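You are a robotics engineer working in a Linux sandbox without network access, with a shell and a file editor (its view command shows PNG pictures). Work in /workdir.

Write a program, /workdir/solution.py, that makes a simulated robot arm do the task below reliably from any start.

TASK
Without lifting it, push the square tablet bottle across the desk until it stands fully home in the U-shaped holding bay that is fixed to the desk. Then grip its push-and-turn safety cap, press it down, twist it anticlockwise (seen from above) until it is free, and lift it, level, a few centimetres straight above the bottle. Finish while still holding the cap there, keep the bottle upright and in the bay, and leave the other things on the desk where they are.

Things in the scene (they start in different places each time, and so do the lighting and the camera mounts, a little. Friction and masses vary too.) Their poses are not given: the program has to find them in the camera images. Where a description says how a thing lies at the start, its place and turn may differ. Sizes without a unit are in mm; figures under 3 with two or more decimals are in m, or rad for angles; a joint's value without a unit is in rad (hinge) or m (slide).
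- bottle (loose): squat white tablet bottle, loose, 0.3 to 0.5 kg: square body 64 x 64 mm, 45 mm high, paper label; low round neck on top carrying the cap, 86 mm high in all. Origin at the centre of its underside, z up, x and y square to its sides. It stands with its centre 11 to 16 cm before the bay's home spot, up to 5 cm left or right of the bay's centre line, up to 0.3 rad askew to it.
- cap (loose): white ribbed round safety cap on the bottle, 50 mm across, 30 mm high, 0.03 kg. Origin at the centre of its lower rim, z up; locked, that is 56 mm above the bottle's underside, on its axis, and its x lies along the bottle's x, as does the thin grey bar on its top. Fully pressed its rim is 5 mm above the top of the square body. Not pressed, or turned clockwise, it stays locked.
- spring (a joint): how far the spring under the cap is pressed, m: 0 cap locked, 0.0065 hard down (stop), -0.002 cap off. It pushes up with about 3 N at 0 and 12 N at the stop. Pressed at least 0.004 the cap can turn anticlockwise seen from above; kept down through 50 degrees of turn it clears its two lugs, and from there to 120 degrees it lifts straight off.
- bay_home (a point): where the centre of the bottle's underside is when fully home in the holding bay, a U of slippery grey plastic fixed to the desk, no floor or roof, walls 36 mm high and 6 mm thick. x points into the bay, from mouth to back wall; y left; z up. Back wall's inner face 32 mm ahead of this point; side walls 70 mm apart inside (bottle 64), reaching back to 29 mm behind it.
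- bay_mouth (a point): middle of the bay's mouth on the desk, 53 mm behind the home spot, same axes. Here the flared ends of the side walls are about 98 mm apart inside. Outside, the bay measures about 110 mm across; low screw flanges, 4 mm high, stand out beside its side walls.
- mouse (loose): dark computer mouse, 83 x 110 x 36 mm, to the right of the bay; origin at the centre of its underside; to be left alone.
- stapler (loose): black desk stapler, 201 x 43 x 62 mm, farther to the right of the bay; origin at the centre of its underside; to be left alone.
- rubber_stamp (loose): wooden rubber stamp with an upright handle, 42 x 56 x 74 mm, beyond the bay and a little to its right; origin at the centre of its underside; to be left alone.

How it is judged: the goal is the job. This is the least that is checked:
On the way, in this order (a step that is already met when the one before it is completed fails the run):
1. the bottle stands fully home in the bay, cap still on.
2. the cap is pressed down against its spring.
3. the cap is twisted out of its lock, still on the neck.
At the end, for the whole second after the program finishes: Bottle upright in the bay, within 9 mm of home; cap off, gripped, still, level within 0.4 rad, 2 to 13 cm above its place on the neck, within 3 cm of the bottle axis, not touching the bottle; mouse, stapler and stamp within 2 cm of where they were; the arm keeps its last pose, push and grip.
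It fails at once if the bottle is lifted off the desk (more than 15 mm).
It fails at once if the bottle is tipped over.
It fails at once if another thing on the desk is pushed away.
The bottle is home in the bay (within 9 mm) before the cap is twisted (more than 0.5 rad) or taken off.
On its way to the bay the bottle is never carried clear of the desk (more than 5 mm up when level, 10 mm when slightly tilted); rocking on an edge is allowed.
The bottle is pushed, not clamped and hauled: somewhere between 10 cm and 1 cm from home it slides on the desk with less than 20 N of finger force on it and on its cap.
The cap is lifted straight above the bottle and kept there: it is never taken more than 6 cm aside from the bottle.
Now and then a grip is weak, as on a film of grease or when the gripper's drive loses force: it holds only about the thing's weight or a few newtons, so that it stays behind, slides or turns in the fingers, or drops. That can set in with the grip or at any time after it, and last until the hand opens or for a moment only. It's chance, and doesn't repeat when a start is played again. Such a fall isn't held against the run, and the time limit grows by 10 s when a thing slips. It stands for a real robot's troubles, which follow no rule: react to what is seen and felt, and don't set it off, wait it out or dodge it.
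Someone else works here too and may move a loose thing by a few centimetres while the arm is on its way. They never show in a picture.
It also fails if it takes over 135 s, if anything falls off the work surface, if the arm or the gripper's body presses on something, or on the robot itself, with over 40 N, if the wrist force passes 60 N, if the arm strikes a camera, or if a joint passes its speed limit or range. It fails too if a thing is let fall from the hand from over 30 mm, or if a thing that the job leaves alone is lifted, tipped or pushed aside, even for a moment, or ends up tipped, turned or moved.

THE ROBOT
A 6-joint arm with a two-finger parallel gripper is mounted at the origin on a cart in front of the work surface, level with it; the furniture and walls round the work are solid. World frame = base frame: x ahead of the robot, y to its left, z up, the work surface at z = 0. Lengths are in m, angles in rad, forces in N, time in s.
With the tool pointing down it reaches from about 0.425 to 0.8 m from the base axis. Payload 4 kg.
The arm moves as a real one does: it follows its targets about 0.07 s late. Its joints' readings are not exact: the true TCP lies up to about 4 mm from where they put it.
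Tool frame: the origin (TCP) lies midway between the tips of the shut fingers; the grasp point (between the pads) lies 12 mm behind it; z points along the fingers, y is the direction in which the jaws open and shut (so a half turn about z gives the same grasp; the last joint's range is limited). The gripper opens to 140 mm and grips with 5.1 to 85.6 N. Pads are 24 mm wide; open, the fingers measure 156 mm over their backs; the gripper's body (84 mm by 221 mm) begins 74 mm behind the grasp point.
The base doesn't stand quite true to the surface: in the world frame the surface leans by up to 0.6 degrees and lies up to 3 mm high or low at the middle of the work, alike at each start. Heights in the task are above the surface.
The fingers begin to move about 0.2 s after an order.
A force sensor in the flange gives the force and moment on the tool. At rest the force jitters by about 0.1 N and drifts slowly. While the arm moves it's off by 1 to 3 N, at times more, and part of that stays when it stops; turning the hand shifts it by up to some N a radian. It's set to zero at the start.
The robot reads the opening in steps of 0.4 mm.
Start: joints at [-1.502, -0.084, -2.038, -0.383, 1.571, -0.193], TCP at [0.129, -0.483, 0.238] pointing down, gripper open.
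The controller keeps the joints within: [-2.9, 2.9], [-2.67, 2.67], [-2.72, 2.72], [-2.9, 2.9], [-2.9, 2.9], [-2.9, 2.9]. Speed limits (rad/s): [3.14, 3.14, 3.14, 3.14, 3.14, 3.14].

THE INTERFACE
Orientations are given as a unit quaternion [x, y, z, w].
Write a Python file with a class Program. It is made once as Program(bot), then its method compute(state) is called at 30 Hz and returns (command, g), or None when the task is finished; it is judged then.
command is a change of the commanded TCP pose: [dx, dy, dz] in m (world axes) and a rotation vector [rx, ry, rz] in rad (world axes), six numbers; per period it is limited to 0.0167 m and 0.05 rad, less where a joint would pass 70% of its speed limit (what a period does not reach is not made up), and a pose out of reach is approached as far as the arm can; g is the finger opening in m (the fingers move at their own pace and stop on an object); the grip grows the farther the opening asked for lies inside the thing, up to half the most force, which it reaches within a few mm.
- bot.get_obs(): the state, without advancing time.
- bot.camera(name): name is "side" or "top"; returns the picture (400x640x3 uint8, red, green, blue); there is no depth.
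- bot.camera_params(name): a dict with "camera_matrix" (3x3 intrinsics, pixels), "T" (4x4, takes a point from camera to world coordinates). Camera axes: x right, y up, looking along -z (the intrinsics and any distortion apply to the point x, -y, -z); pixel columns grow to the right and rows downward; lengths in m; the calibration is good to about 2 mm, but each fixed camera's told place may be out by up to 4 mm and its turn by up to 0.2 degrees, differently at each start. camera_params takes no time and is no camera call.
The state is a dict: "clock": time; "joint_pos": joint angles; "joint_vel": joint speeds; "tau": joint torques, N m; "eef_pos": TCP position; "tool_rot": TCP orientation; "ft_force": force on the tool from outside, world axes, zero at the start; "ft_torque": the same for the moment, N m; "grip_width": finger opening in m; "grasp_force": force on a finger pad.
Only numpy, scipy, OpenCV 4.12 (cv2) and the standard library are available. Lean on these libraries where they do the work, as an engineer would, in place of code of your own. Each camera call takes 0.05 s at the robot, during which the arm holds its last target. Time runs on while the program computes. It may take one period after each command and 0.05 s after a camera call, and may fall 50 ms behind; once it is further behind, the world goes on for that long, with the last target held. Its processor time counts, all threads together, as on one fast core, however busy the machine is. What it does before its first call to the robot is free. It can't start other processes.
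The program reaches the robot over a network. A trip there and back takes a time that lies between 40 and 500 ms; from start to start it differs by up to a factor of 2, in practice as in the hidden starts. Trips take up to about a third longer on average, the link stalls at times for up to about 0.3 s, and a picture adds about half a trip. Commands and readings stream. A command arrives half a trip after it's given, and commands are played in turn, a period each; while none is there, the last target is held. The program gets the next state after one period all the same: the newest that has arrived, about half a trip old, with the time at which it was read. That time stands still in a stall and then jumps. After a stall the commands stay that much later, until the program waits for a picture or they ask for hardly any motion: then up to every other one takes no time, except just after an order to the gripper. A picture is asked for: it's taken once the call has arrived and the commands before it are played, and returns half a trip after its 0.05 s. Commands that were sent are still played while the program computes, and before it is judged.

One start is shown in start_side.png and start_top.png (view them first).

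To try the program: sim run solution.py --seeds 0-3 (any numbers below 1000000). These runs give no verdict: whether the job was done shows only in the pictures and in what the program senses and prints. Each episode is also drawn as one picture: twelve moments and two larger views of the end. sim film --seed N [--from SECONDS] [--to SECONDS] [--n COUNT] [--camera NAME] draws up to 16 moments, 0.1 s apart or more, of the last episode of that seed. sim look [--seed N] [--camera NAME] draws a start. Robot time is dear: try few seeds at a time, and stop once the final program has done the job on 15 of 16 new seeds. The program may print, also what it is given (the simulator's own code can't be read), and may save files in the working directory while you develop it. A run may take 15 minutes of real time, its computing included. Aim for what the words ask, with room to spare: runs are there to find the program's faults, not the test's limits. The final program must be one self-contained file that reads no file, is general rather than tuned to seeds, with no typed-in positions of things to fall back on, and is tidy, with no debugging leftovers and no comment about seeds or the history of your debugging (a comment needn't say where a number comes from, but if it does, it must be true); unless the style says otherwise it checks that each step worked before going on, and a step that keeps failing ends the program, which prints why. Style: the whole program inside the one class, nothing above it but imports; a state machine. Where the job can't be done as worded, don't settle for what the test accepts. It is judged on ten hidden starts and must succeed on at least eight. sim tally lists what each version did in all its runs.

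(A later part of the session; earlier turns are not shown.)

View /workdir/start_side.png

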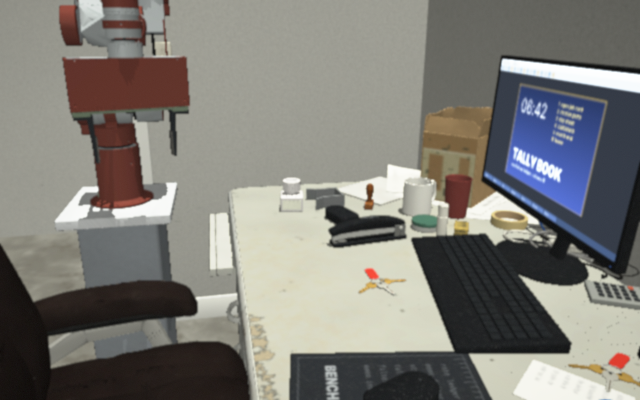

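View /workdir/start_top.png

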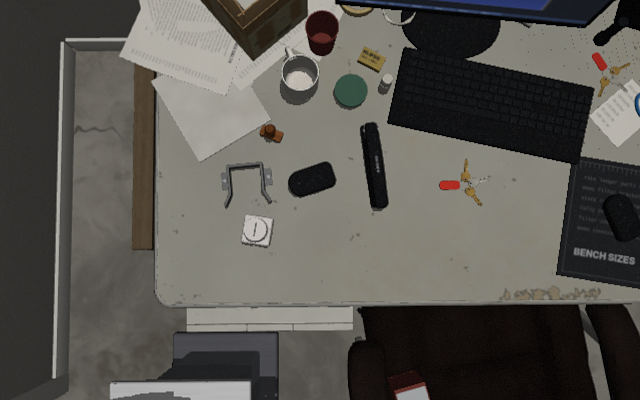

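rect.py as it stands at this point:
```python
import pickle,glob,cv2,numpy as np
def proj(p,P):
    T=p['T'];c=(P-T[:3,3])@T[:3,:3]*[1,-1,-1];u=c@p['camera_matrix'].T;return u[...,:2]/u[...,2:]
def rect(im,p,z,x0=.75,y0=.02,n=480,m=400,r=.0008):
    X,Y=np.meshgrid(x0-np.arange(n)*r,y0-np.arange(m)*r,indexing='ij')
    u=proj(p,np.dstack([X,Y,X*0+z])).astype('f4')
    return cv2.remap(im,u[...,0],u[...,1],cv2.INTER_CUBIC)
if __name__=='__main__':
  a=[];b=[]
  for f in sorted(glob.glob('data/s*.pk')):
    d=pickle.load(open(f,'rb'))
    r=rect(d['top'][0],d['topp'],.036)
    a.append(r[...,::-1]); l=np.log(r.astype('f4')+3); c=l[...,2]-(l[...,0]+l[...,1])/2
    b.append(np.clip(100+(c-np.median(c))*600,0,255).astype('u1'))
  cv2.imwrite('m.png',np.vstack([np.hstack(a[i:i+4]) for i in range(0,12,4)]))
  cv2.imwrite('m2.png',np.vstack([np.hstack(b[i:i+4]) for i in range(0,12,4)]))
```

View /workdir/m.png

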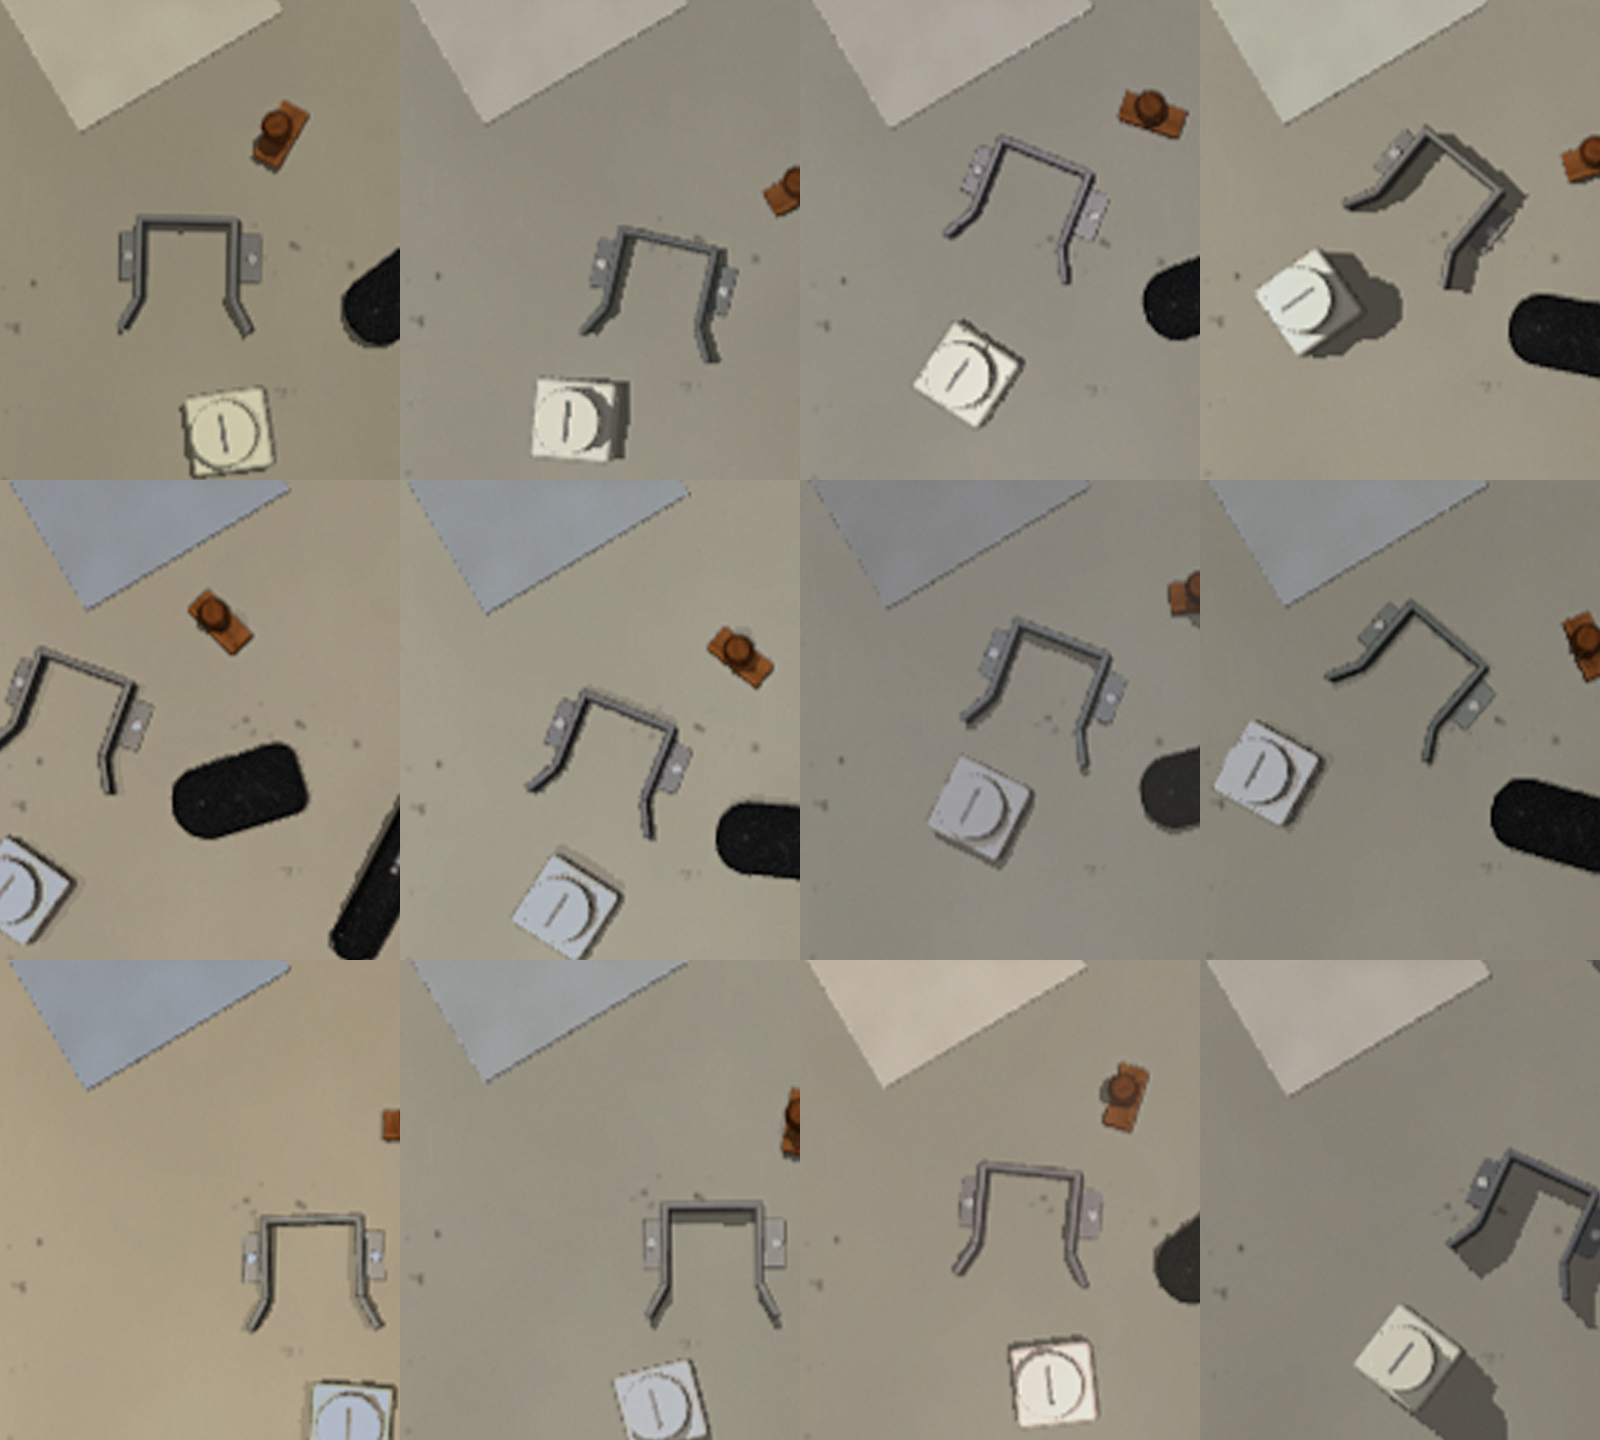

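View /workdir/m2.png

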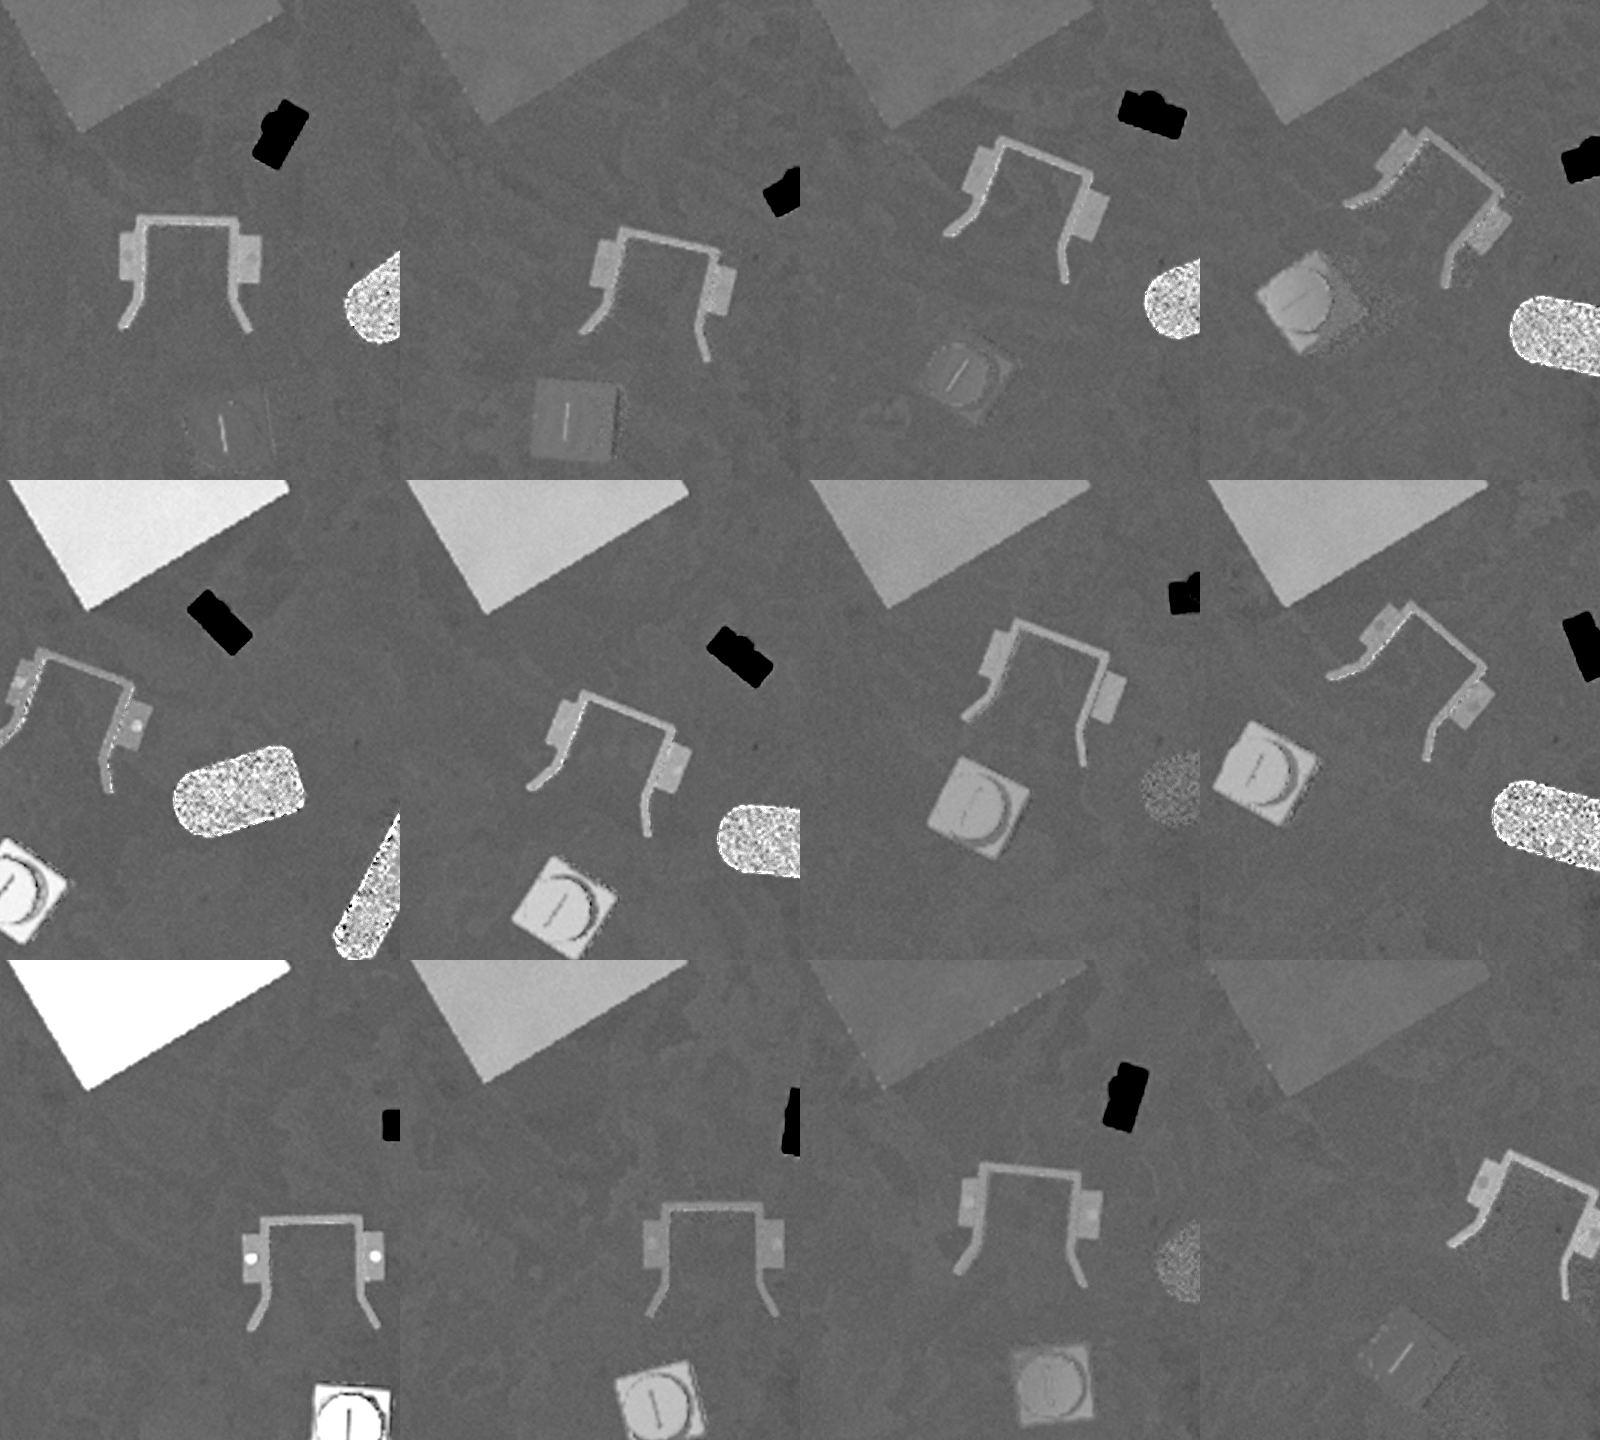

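```bash
cd /workdir; cat > p2.py <<'E'
import numpy as np, cv2, pickle
from scipy.spatial.transform import Rotation as R
np.set_printoptions(precision=4,suppress=True,linewidth=200)
class Program:
    def __init__(s,bot):
        s.bot=bot; s.gen=s.run(); s.g=.03; s.pics=[]
    def compute(s,st):
        s.st=st
        c=next(s.gen,None)
        return None if c is None else (c,s.g)
    def move(s,p,yaw,T):
        r=R.from_euler('z',yaw)*R.from_euler('x',np.pi)
        d=np.r_[np.array(p)-s.p,(r*s.r.inv()).as_rotvec()]; n=int(T*30)
        t=np.linspace(0,1,n+1); 
        for k in np.diff(t*t*(3-2*t)): yield d*k
        s.p=np.array(p); s.r=r
        for i in range(24): yield np.zeros(6)
        st=s.st
        print('%.1f'%st['clock'],s.p,st['eef_pos']-s.p,(R.from_quat(st['tool_rot'])*r.inv()).as_rotvec(),st['joint_pos'],st['ft_force'],st['grip_width'])
    def pic(s):
        s.pics.append([s.st]+[(s.bot.camera(c),s.bot.camera_params(c)) for c in('top','side')])
    def run(s):
        s.p=s.st['eef_pos'].copy(); s.r=R.from_quat(s.st['tool_rot'])
        yield from s.move(s.p,-1.31,.5)
        yield from s.move([.42,-.25,.2],-.3,2)
        yield from s.move([.45,-.15,.11],0,1); s.pic()
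        yield from s.move([.45,-.15,.11],1.57,2); s.pic()
        yield from s.move([.43,0,.11],0,2); s.pic()
        for x in(.39,.36,.33):
            yield from s.move([x,0,.11],0,.6)
        yield from s.move([.33,0,.03],0,1); s.pic()
        yield from s.move([.31,0,.03],0,1)
        pickle.dump(s.pics,open('p2.pk','wb'))
E
sim run p2.py --seeds 0; python3 -c "
import pickle,cv2,numpy as np
P=pickle.load(open('p2.pk','rb'))
cv2.imwrite('m.png',np.vstack([np.hstack([p[1][0][50:350,100:420],p[2][0][:300,120:440]]) for p in P]).reshape(2,600,640,3).transpose(1,0,2,3).reshape(600,1280,3)[...,::-1].repeat(2,0).repeat(2,1))"
```

View /workdir/m.png

```text
seed 0: ran (27.16 s)
  peaks (forces smoothed over 0.04 s; joint_speed as a share of its limit): {'wrist_N': 2.27, 'joint_speed': 0.45}
  printed:
    1.0 [ 0.1287 -0.478   0.2305] [ 0.0003 -0.0046  0.0074] [-0.017  -0.0012 -0.    ] [-1.5024 -0.0937 -2.0626 -0.4152  1.5708 -0.1924] [-0.0621  0.2616 -0.3057] 0.03139
    3.9 [ 0.42 -0.25  0.2 ] [ 0.0002 -0.005   0.008 ] [-0.0089 -0.0161  0.0001] [-0.7436 -0.074  -2.1515 -0.5246  1.5752 -0.4436] [-4.9384 -1.5959 -0.9588] 0.02993
    5.7 [ 0.45 -0.15  0.11] [ 0.0007 -0.005   0.0082] [-0.0037 -0.0188  0.0002] [-0.537   0.1108 -2.3375 -0.8955  1.5773 -0.5372] [-5.3667 -2.822   0.1391] 0.02993
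    10.1 [ 0.45 -0.15  0.11] [ 0.0001 -0.0053  0.008 ] [ 0.0182 -0.0035 -0.0008] [-0.5443  0.108  -2.3145 -0.8454  1.5882 -2.1136] [-2.837  -9.1292 -0.1648] 0.02993
    14.4 [0.43 0.   0.11] [ 0.0004 -0.0049  0.0082] [-0.0037 -0.0184  0.0004] [-0.236  -0.0313 -2.4892 -0.9059  1.5715 -0.2364] [-5.5917 -2.7553 -0.6144] 0.02993
    17.4 [0.39 0.   0.11] [ 0.0001 -0.0051  0.008 ] [-0.0037 -0.0182 -0.0004] [-0.2616 -0.1821 -2.6156 -0.8813  1.5719 -0.2612] [-5.1201 -2.8056 -0.5222] 0.02993
    18.8 [0.36 0.   0.11] [ 0.     -0.005   0.0079] [-0.0035 -0.0178 -0.0002] [-0.2841 -0.3244 -2.7045 -0.8273  1.5725 -0.2839] [-5.2614 -2.7428 -0.2965] 0.02993
    20.2 [0.33 0.   0.11] [ 0.0117 -0.0051  0.0164] [-0.0016 -0.0045 -0.0002] [-0.2985 -0.4715 -2.7229 -0.6853  1.5706 -0.2983] [-5.2093 -2.3899 -0.3309] 0.02993
    22.0 [0.33 0.   0.03] [ 0.0347 -0.0057  0.0281] [ 0.0001  0.017  -0.0001] [-0.2777  0.0717 -2.7211 -1.2056  1.5662 -0.2775] [-5.4746 -2.652  -0.0216] 0.02993
    25.4 [0.31 0.   0.03] [ 0.0496 -0.0057  0.0306] [ 0.0011  0.0305 -0.0002] [-0.2795  0.0282 -2.7227 -1.1504  1.5634 -0.2792] [-5.7382 -2.448  -0.425 ] 0.02993
seed 0 drawn, picture: /workdir/pics/film_13_0.png
1 run
```

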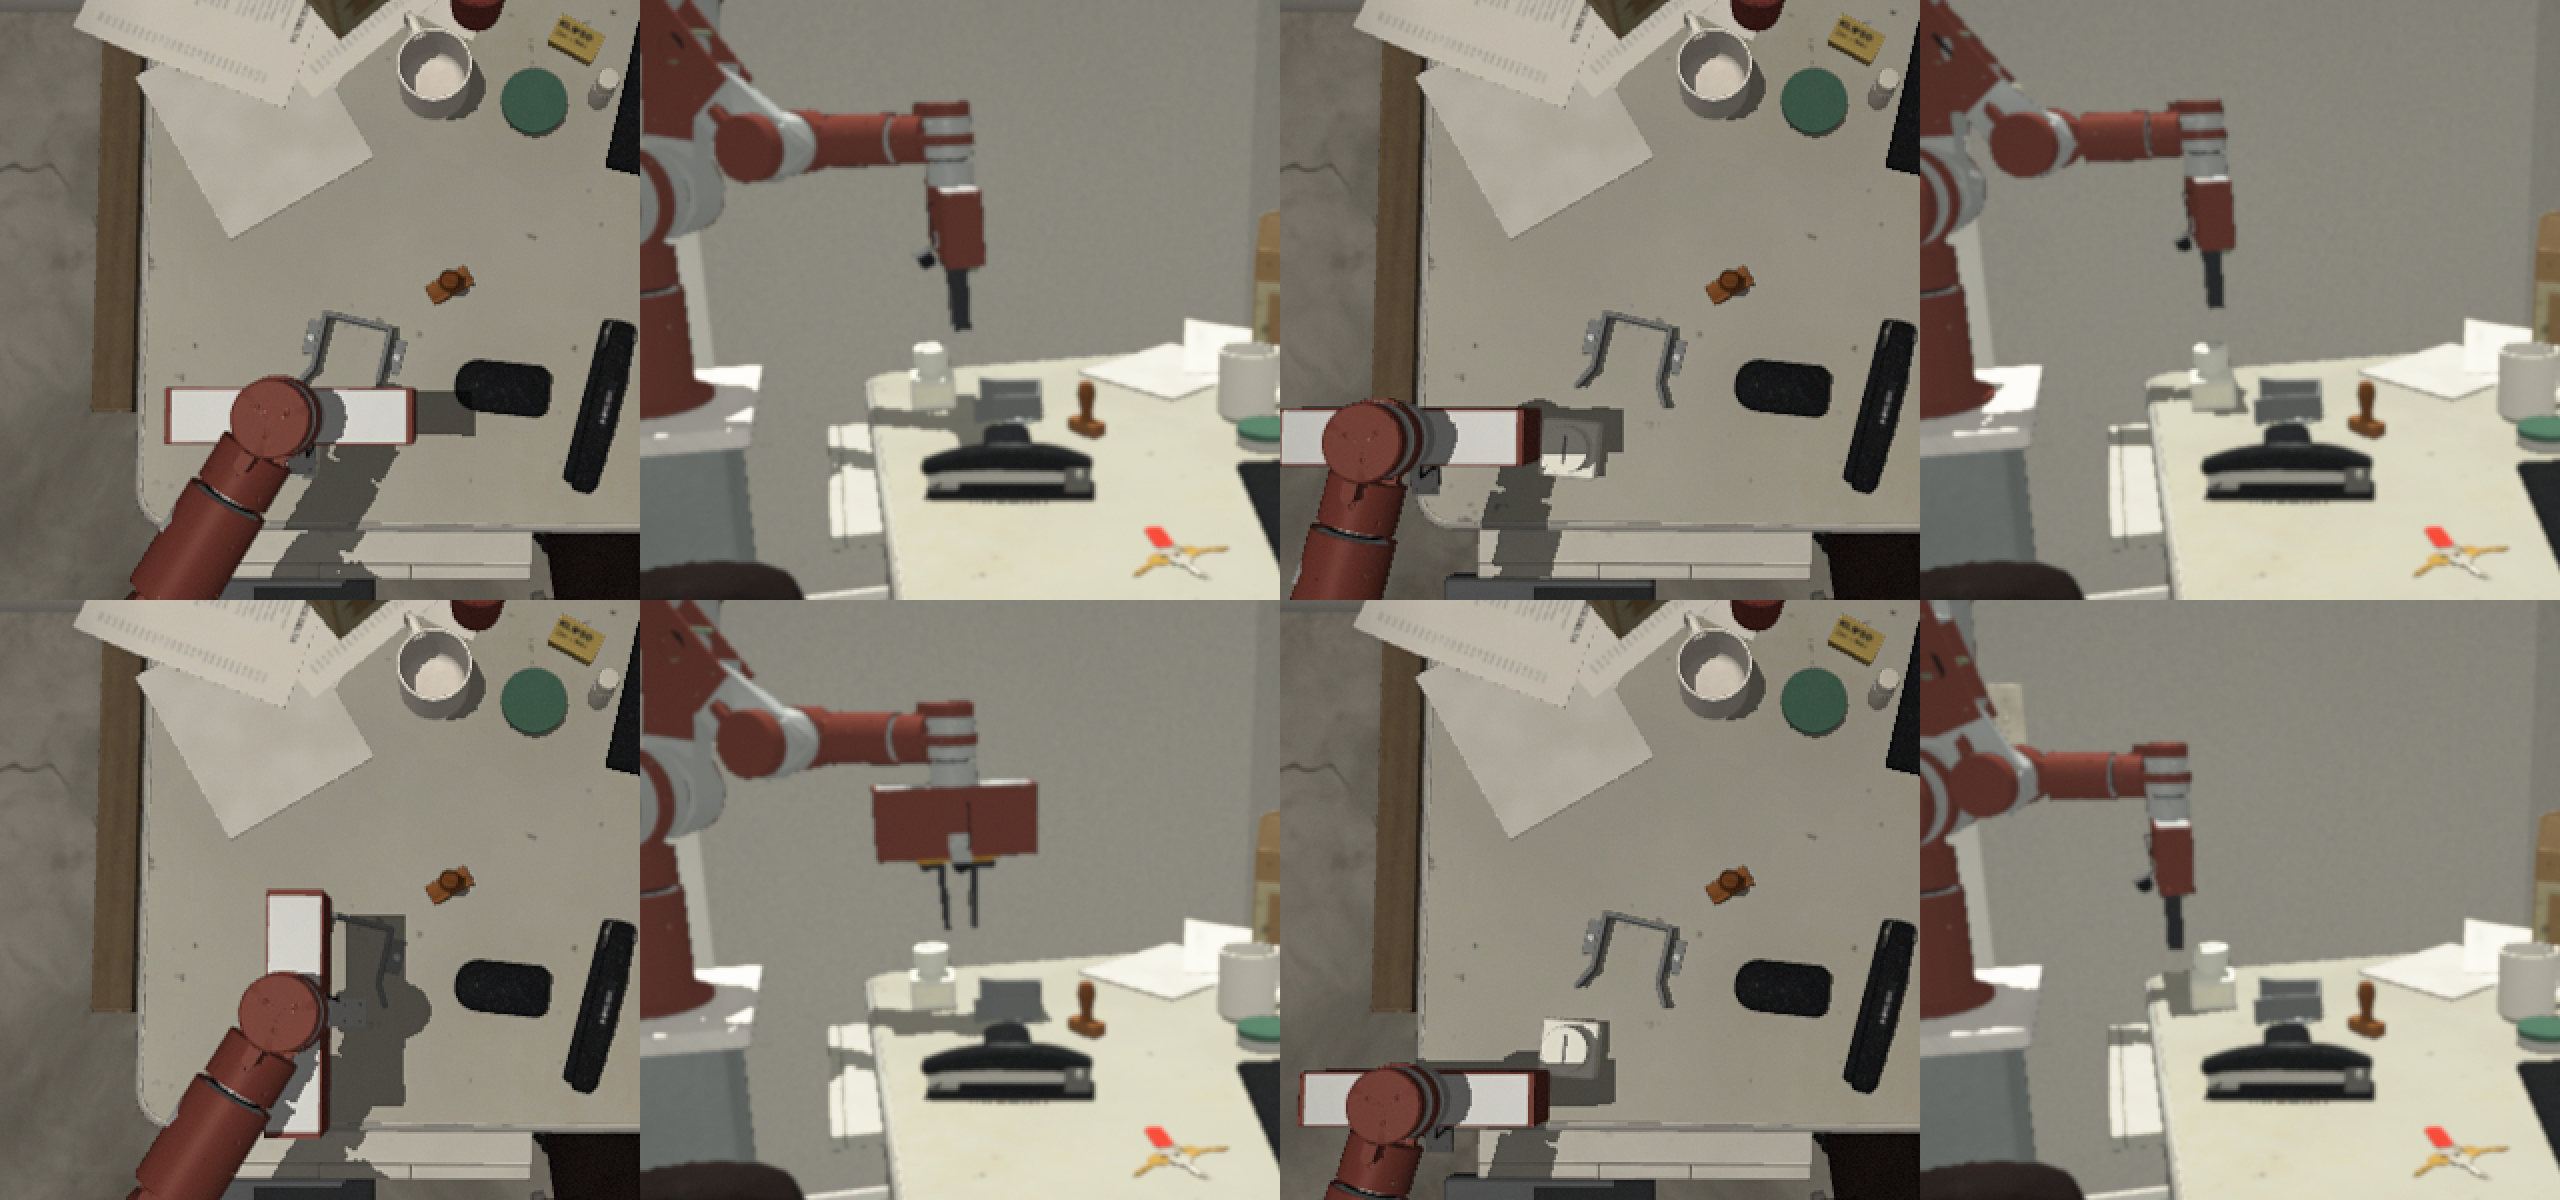

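```bash
cd /workdir; cat > kin.py <<'E'
import numpy as np
from scipy.optimize import least_squares
D=np.array([
[.1287,-.478,.2305,0,0,0,-1.5024,-.0793,-2.0472,-.3787,1.5709],
[.1287,-.478,.2305,.0003,-.0046,.0074,-1.5024,-.0937,-2.0626,-.4152,1.5708],
[.42,-.25,.2,.0002,-.005,.008,-.7436,-.074,-2.1515,-.5246,1.5752],
[.45,-.15,.11,.0007,-.005,.0082,-.537,.1108,-2.3375,-.8955,1.5773],
[.45,-.15,.11,.0001,-.0053,.008,-.5443,.108,-2.3145,-.8454,1.5882],
[.43,0,.11,.0004,-.0049,.0082,-.236,-.0313,-2.4892,-.9059,1.5715],
[.39,0,.11,.0001,-.0051,.008,-.2616,-.1821,-2.6156,-.8813,1.5719],
[.36,0,.11,0,-.005,.0079,-.2841,-.3244,-2.7045,-.8273,1.5725],
[.33,0,.11,.0117,-.0051,.0164,-.2985,-.4715,-2.7229,-.6853,1.5706],
[.33,0,.03,.0347,-.0057,.0281,-.2777,.0717,-2.7211,-1.2056,1.5662],
[.31,0,.03,.0496,-.0057,.0306,-.2795,.0282,-2.7227,-1.1504,1.5634]])
def fk(k,q):
    h,a,b,c,t,d=k; A=q[1];B=A-q[2];C=B+q[3]
    r=a*np.sin(A)+b*np.sin(B)+c*np.sin(C)+t*np.sin(q[4])*np.sin(C+np.pi/2)
    z=h+a*np.cos(A)+b*np.cos(B)+c*np.cos(C)+t*np.sin(q[4])*np.cos(C+np.pi/2)
    y=d+t*np.cos(q[4])*SG
    return np.array([r*np.cos(q[0])-y*np.sin(q[0]),r*np.sin(q[0])+y*np.cos(q[0]),z])
for SG in(1,-1):
  s=least_squares(lambda k:np.concatenate([fk(k,r[6:])-r[:3]-r[3:6] for r in D]),[.2,.4,.3,.2,.3,.1]);print(s.x.round(4),abs(s.fun).max())
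  if abs(s.fun).max()<.001: K=s.x
h,a,b,c,t,d=K
dm=np.sqrt(a*a+b*b+2*a*b*np.cos(2.69));print(dm)
for z in(.02,.03,.06,.11,.15):
  o=[]
  for l in(0,.05,.1,.15,.2,.25):
    dz=z+t*np.cos(l)+c*np.sin(l)-h
    r=np.sqrt(max(dm*dm-dz*dz,0))+c*np.cos(l)-t*np.sin(l);o.append(np.hypot(r,d))
  print(z,np.round(o,3))
E
python3 kin.py
```

View /workdir/pics/film_13_0.png

```text
[0.2381 0.3139 0.314  0.2264 0.1946 0.0965] 0.006254566091734303
[0.3018 0.3156 0.3128 0.227  0.2608 0.0957] 6.576095502519152e-05
0.14071337625728103
0.02 [0.378 0.367 0.354 0.34  0.325 0.309]
0.03 [0.38  0.367 0.353 0.339 0.323 0.307]
0.06 [0.379 0.364 0.348 0.331 0.313 0.295]
0.11 [0.363 0.343 0.322 0.3   0.277 0.252]
0.15 [0.33  0.303 0.27  0.222 0.196 0.183]
```

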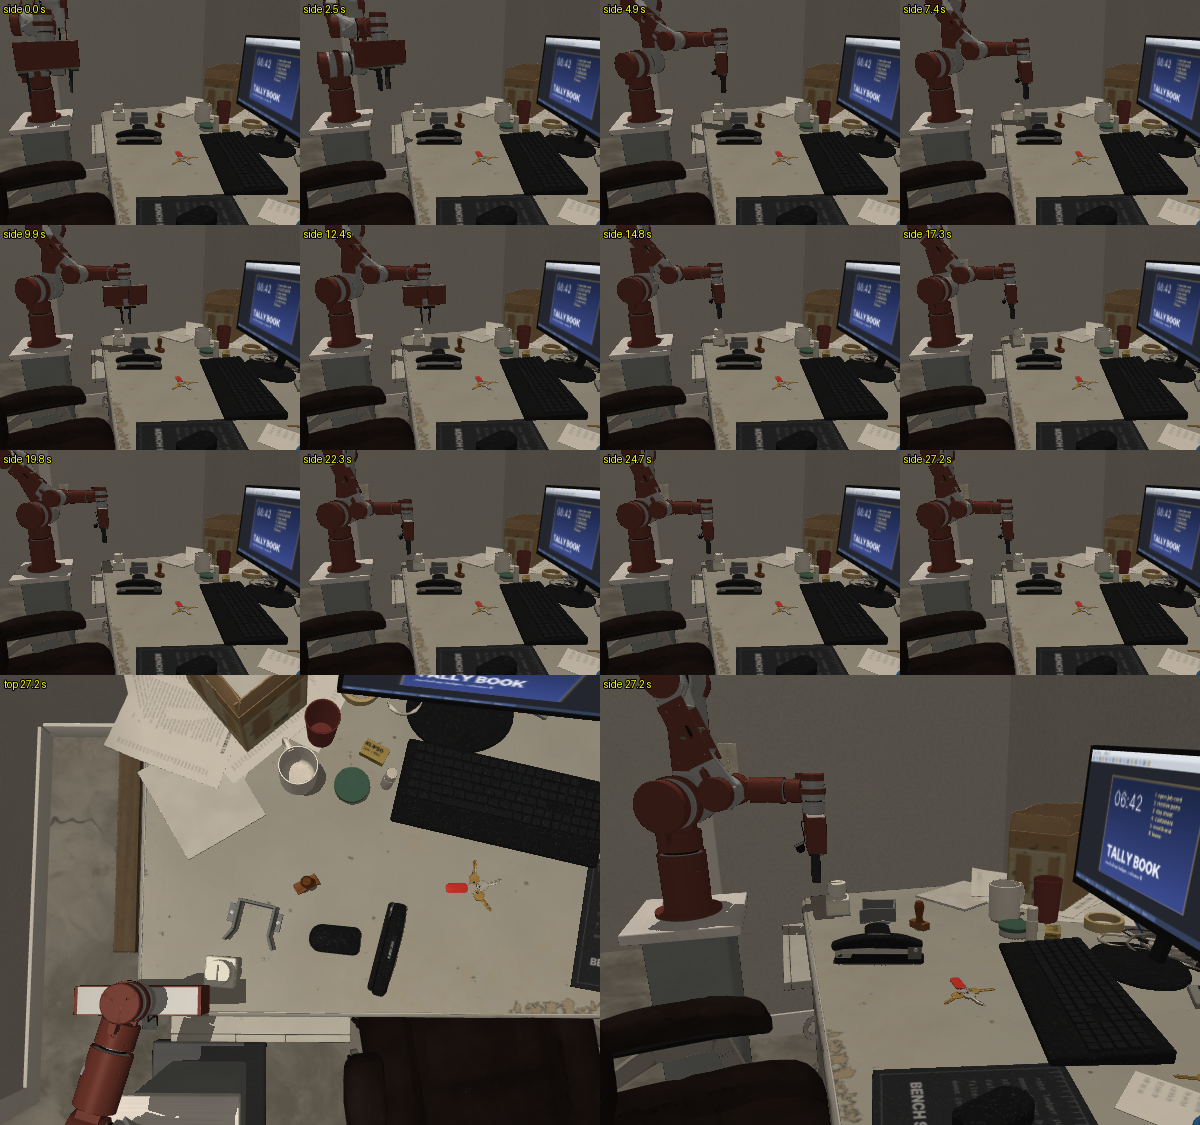

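```bash
cd /workdir; cat > vis.py <<'E'
import cv2
import numpy as np
from scipy.ndimage import map_coordinates
from scipy.optimize import minimize
class V:
    HALF=0.032; BODY_TOP=.045; CAP_R=.025; CAP_TOP=.086
    @staticmethod
    def turn(yaw):
        c, s = np.cos(yaw), np.sin(yaw)
        return np.array([[c, -s], [s, c]])

    def sample(self, image, points):
        """Values of a top-camera image at the places where world points appear."""
        T = self.camera["T"]
        rays = ((points - T[:3, 3]) @ T[:3, :3] * [1, -1, -1]) @ self.camera["camera_matrix"].T
        return map_coordinates(image, [rays[..., 1] / rays[..., 2], rays[..., 0] / rays[..., 2]],
                               order=1, mode="nearest")

    def place(self, model, pose):
        points = model.copy()
        points[..., :2] = model[..., :2] @ self.turn(pose[2]).T + pose[:2]
        return points

    def contrast(self, image, model, pose):
        high, low = self.sample(image, self.place(model, pose))
        return np.tanh(high - low)

    def search(self, image, model, centre, span, yaws):
        step, margin = 0.003, 30
        nx, ny = (np.array(span) / step).astype(int)
        xs = centre[0] + step * np.arange(-nx - margin, nx + margin + 1)
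        ys = centre[1] + step * np.arange(-ny - margin, ny + margin + 1)
        grid = np.stack(np.meshgrid(xs, ys, [0.0], indexing="ij"), -1)[:, :, 0]
        plans = {z: self.sample(image, grid + [0, 0, z]) for z in np.unique(model[..., 2])}
        def shifted(point):
            i, j = np.rint(point[:2] / step).astype(int) + margin
            return plans[point[2]][i:i + 2 * nx + 1, j:j + 2 * ny + 1]
        best = []
        for yaw in yaws:
            votes = sum(np.clip(shifted(a) - shifted(b), -1, 1)
                        for a, b in zip(*self.place(model, [0, 0, yaw])))
            i, j = np.unravel_index(votes.argmax(), votes.shape)
            best.append((votes[i, j], xs[i + margin], ys[j + margin], yaw))
        return [b[1:] for b in sorted(best,reverse=True)[:3]]

    def refine(self, image, model, pose):
        simplex = np.array(pose) + np.vstack([np.zeros(3), np.diag([0.002, 0.002, 0.05])])
        fit = minimize(lambda p: -self.contrast(image, model, p).mean(), pose, method="Nelder-Mead",
                       options=dict(initial_simplex=simplex, xatol=5e-4, fatol=1e-3))
        return fit.x, -fit.fun

    @staticmethod
    def line_pairs(a, b, z, count, high, low):
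        a, b = np.array(a, float), np.array(b, float)
        normal = np.array([a[1] - b[1], b[0] - a[0]]) / np.linalg.norm(b - a)
        line = np.linspace(a, b, count)
        return np.array([np.c_[line + offset * normal, np.full(count, z)] for offset in (high, low)])

    def bay_model(self, n):
        parts = [self.line_pairs((0.035, -0.03), (0.035, 0.03), 0.018, 2*n, 0, s * 0.008) for s in (-1, 1)]
        for s in (-1, 1):
            parts.append(self.line_pairs((-0.027, s * 0.038), (0.027, s * 0.038), 0.018, 2*n, 0, -s * 0.008))
            parts += [self.line_pairs((-0.050, s * 0.0505), (-0.033, s * 0.0405), 0.018, n, 0, o) for o in (-0.008, 0.008)]
        return np.concatenate(parts, 1)

    def bottle_model(self, n, gap):
        corners = self.HALF * np.array([[1, -1], [1, 1], [-1, 1], [-1, -1], [1, -1]])
        return np.concatenate([self.line_pairs(a + (b-a)*.06, b+(a-b)*.06, self.BODY_TOP, n, gap, -gap) for a, b in zip(corners, corners[1:])], 1)
    def cap_model(self,n,gap):
        a=np.linspace(0,2*np.pi,n,endpoint=False)
        return np.array([np.c_[r*np.cos(a),r*np.sin(a),np.full(n,self.CAP_TOP)] for r in (self.CAP_R-gap,self.CAP_R+gap)])
    def bar_model(self,n):
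        return np.concatenate([self.line_pairs((-.014,0),(.014,0),self.CAP_TOP,n,s*.005,0) for s in(-1,1)],1)
    def feats(self,im):
        l=np.log(im.astype('f4')+10)
        return cv2.GaussianBlur(l[...,2]-(l[...,0]+l[...,1])/2,(0,0),.7)/.06, cv2.GaussianBlur(l.mean(2),(0,0),.5)/.25
if __name__=='__main__':
  import glob,pickle,time
  from rect import rect
  np.set_printoptions(precision=4,suppress=True)
  v=V();out=[]
  D=[pickle.load(open(f,'rb')) for f in sorted(glob.glob('data/s*.pk'))]
  D=[(d['top'][0],d['topp']) for d in D]+[p[1] for p in pickle.load(open('p2.pk','rb'))]
  for k,(im,v.camera) in enumerate(D):
    t=time.time();ch,gr=v.feats(im)
    if k<12:
      bay,s=max((v.refine(ch,v.bay_model(6),p) for p in v.search(ch,v.bay_model(3),(.58,0),(.25,.5),np.radians(np.arange(-180,180,6)))),key=lambda r:r[1])
      if k==1:b1=bay
    else: bay=b1
    t1=time.time()
    c=bay[:2]+v.turn(bay[2])@[-.09,0]
    M=lambda n,g:np.concatenate([v.bottle_model(n,g),v.cap_model(2*n,g),v.bar_model(n//2)],1)
    b,sb=max((v.refine(gr,M(12,.002),p) for p in v.search(gr,M(6,.003),c,(.15,.15),bay[2]+np.radians(np.arange(-90,90,6)))),key=lambda r:r[1])
    rel=np.r_[v.turn(-bay[2])@(b[:2]-bay[:2]),b[2]-bay[2]]
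    parts=[v.contrast(gr,m,b).mean() for m in(v.bottle_model(12,.002),v.cap_model(24,.002),v.bar_model(6))]
    print(k,bay,'%.2f'%s,rel,'%.2f'%sb,np.round(parts,2),'r %.3f'%np.hypot(*b[:2]),'%.2f %.2f'%(t1-t,time.time()-t1))
    from rect import proj
    big=cv2.resize(im,None,fx=4,fy=4,interpolation=cv2.INTER_CUBIC)
    for m,p in((v.bay_model(6)[0],bay),(M(12,0)[1],b)):
      for u in proj(v.camera,v.place(m,p)): cv2.circle(big,tuple(np.rint(u*4+1.5).astype(int).tolist()),1,(255,0,0),-1)
    u=(proj(v.camera,np.r_[c*.7+bay[:2]*.3,.03])*4).astype(int);out.append(big[u[1]-230:u[1]+230,u[0]-220:u[0]+220,::-1])
  cv2.imwrite('m.png',np.vstack([np.hstack(out[i:i+4]) for i in range(0,16,4)]))
E
python3 vis.py
```

View /workdir/m.png

```text
0 [ 0.5398 -0.1274 -0.0275] 0.95 [-0.1335 -0.0398  0.1645] 0.73 [0.74 0.64 0.89] r 0.437 0.24 0.07
1 [ 0.5242 -0.1867 -0.228 ] 0.89 [-0.1224  0.0405  0.1409] 0.71 [0.73 0.57 0.95] r 0.431 0.31 0.08
2 [ 0.5932 -0.1626 -0.3842] 0.90 [-0.1508 -0.0081 -0.2012] 0.78 [0.84 0.67 0.78] r 0.464 0.25 0.07
3 [ 0.595  -0.1681 -0.6916] 0.79 [-0.1313  0.0223 -0.2674] 0.77 [0.82 0.66 0.82] r 0.513 0.27 0.08
4 [ 0.5684 -0.0347 -0.3528] 0.87 [-0.1521 -0.0122 -0.2705] 0.72 [0.75 0.65 0.73] r 0.422 0.25 0.07
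5 [ 0.5334 -0.1486 -0.387 ] 0.95 [-0.1295 -0.0142 -0.182 ] 0.64 [0.7  0.5  0.72] r 0.423 0.26 0.07
6 [ 0.5922 -0.175  -0.3579] 0.89 [-0.1165  0.0114 -0.1093] 0.63 [0.69 0.49 0.64] r 0.503 0.25 0.07
7 [ 0.6002 -0.1542 -0.7062] 0.89 [-0.1427  0.0367  0.1894] 0.74 [0.79 0.57 0.86] r 0.517 0.26 0.07
8 [ 0.5087 -0.2289  0.0191] 0.94 [-0.1309 -0.0285 -0.0863] 0.56 [0.63 0.38 0.66] r 0.459 0.24 0.08
9 [ 0.5194 -0.2286  0.0017] 0.76 [-0.1266  0.0402  0.2504] 0.64 [0.66 0.6  0.66] r 0.436 0.26 0.08
10 [ 0.5483 -0.1593 -0.102 ] 0.84 [-0.1342 -0.0383  0.2021] 0.74 [0.81 0.58 0.79] r 0.450 0.25 0.07
11 [ 0.5493 -0.2467 -0.4256] 0.94 [-0.1485  0.0429 -0.2169] 0.72 [0.75 0.6  0.83] r 0.456 0.26 0.07
12 [ 0.5242 -0.1867 -0.228 ] 0.94 [-0.0025 -0.0068 -0.0029] 0.46 [0.75 0.1  0.01] r 0.555 0.01 0.07
13 [ 0.5242 -0.1867 -0.228 ] 0.94 [0.0162 0.0667 0.2287] 0.49 [0.72 0.26 0.01] r 0.569 0.01 0.07
14 [ 0.5242 -0.1867 -0.228 ] 0.94 [-0.1222  0.041   0.1584] 0.69 [0.75 0.45 0.89] r 0.431 0.01 0.08
15 [ 0.5242 -0.1867 -0.228 ] 0.94 [-0.1229  0.0404  0.1449] 0.71 [0.7  0.62 0.93] r 0.431 0.01 0.07
```

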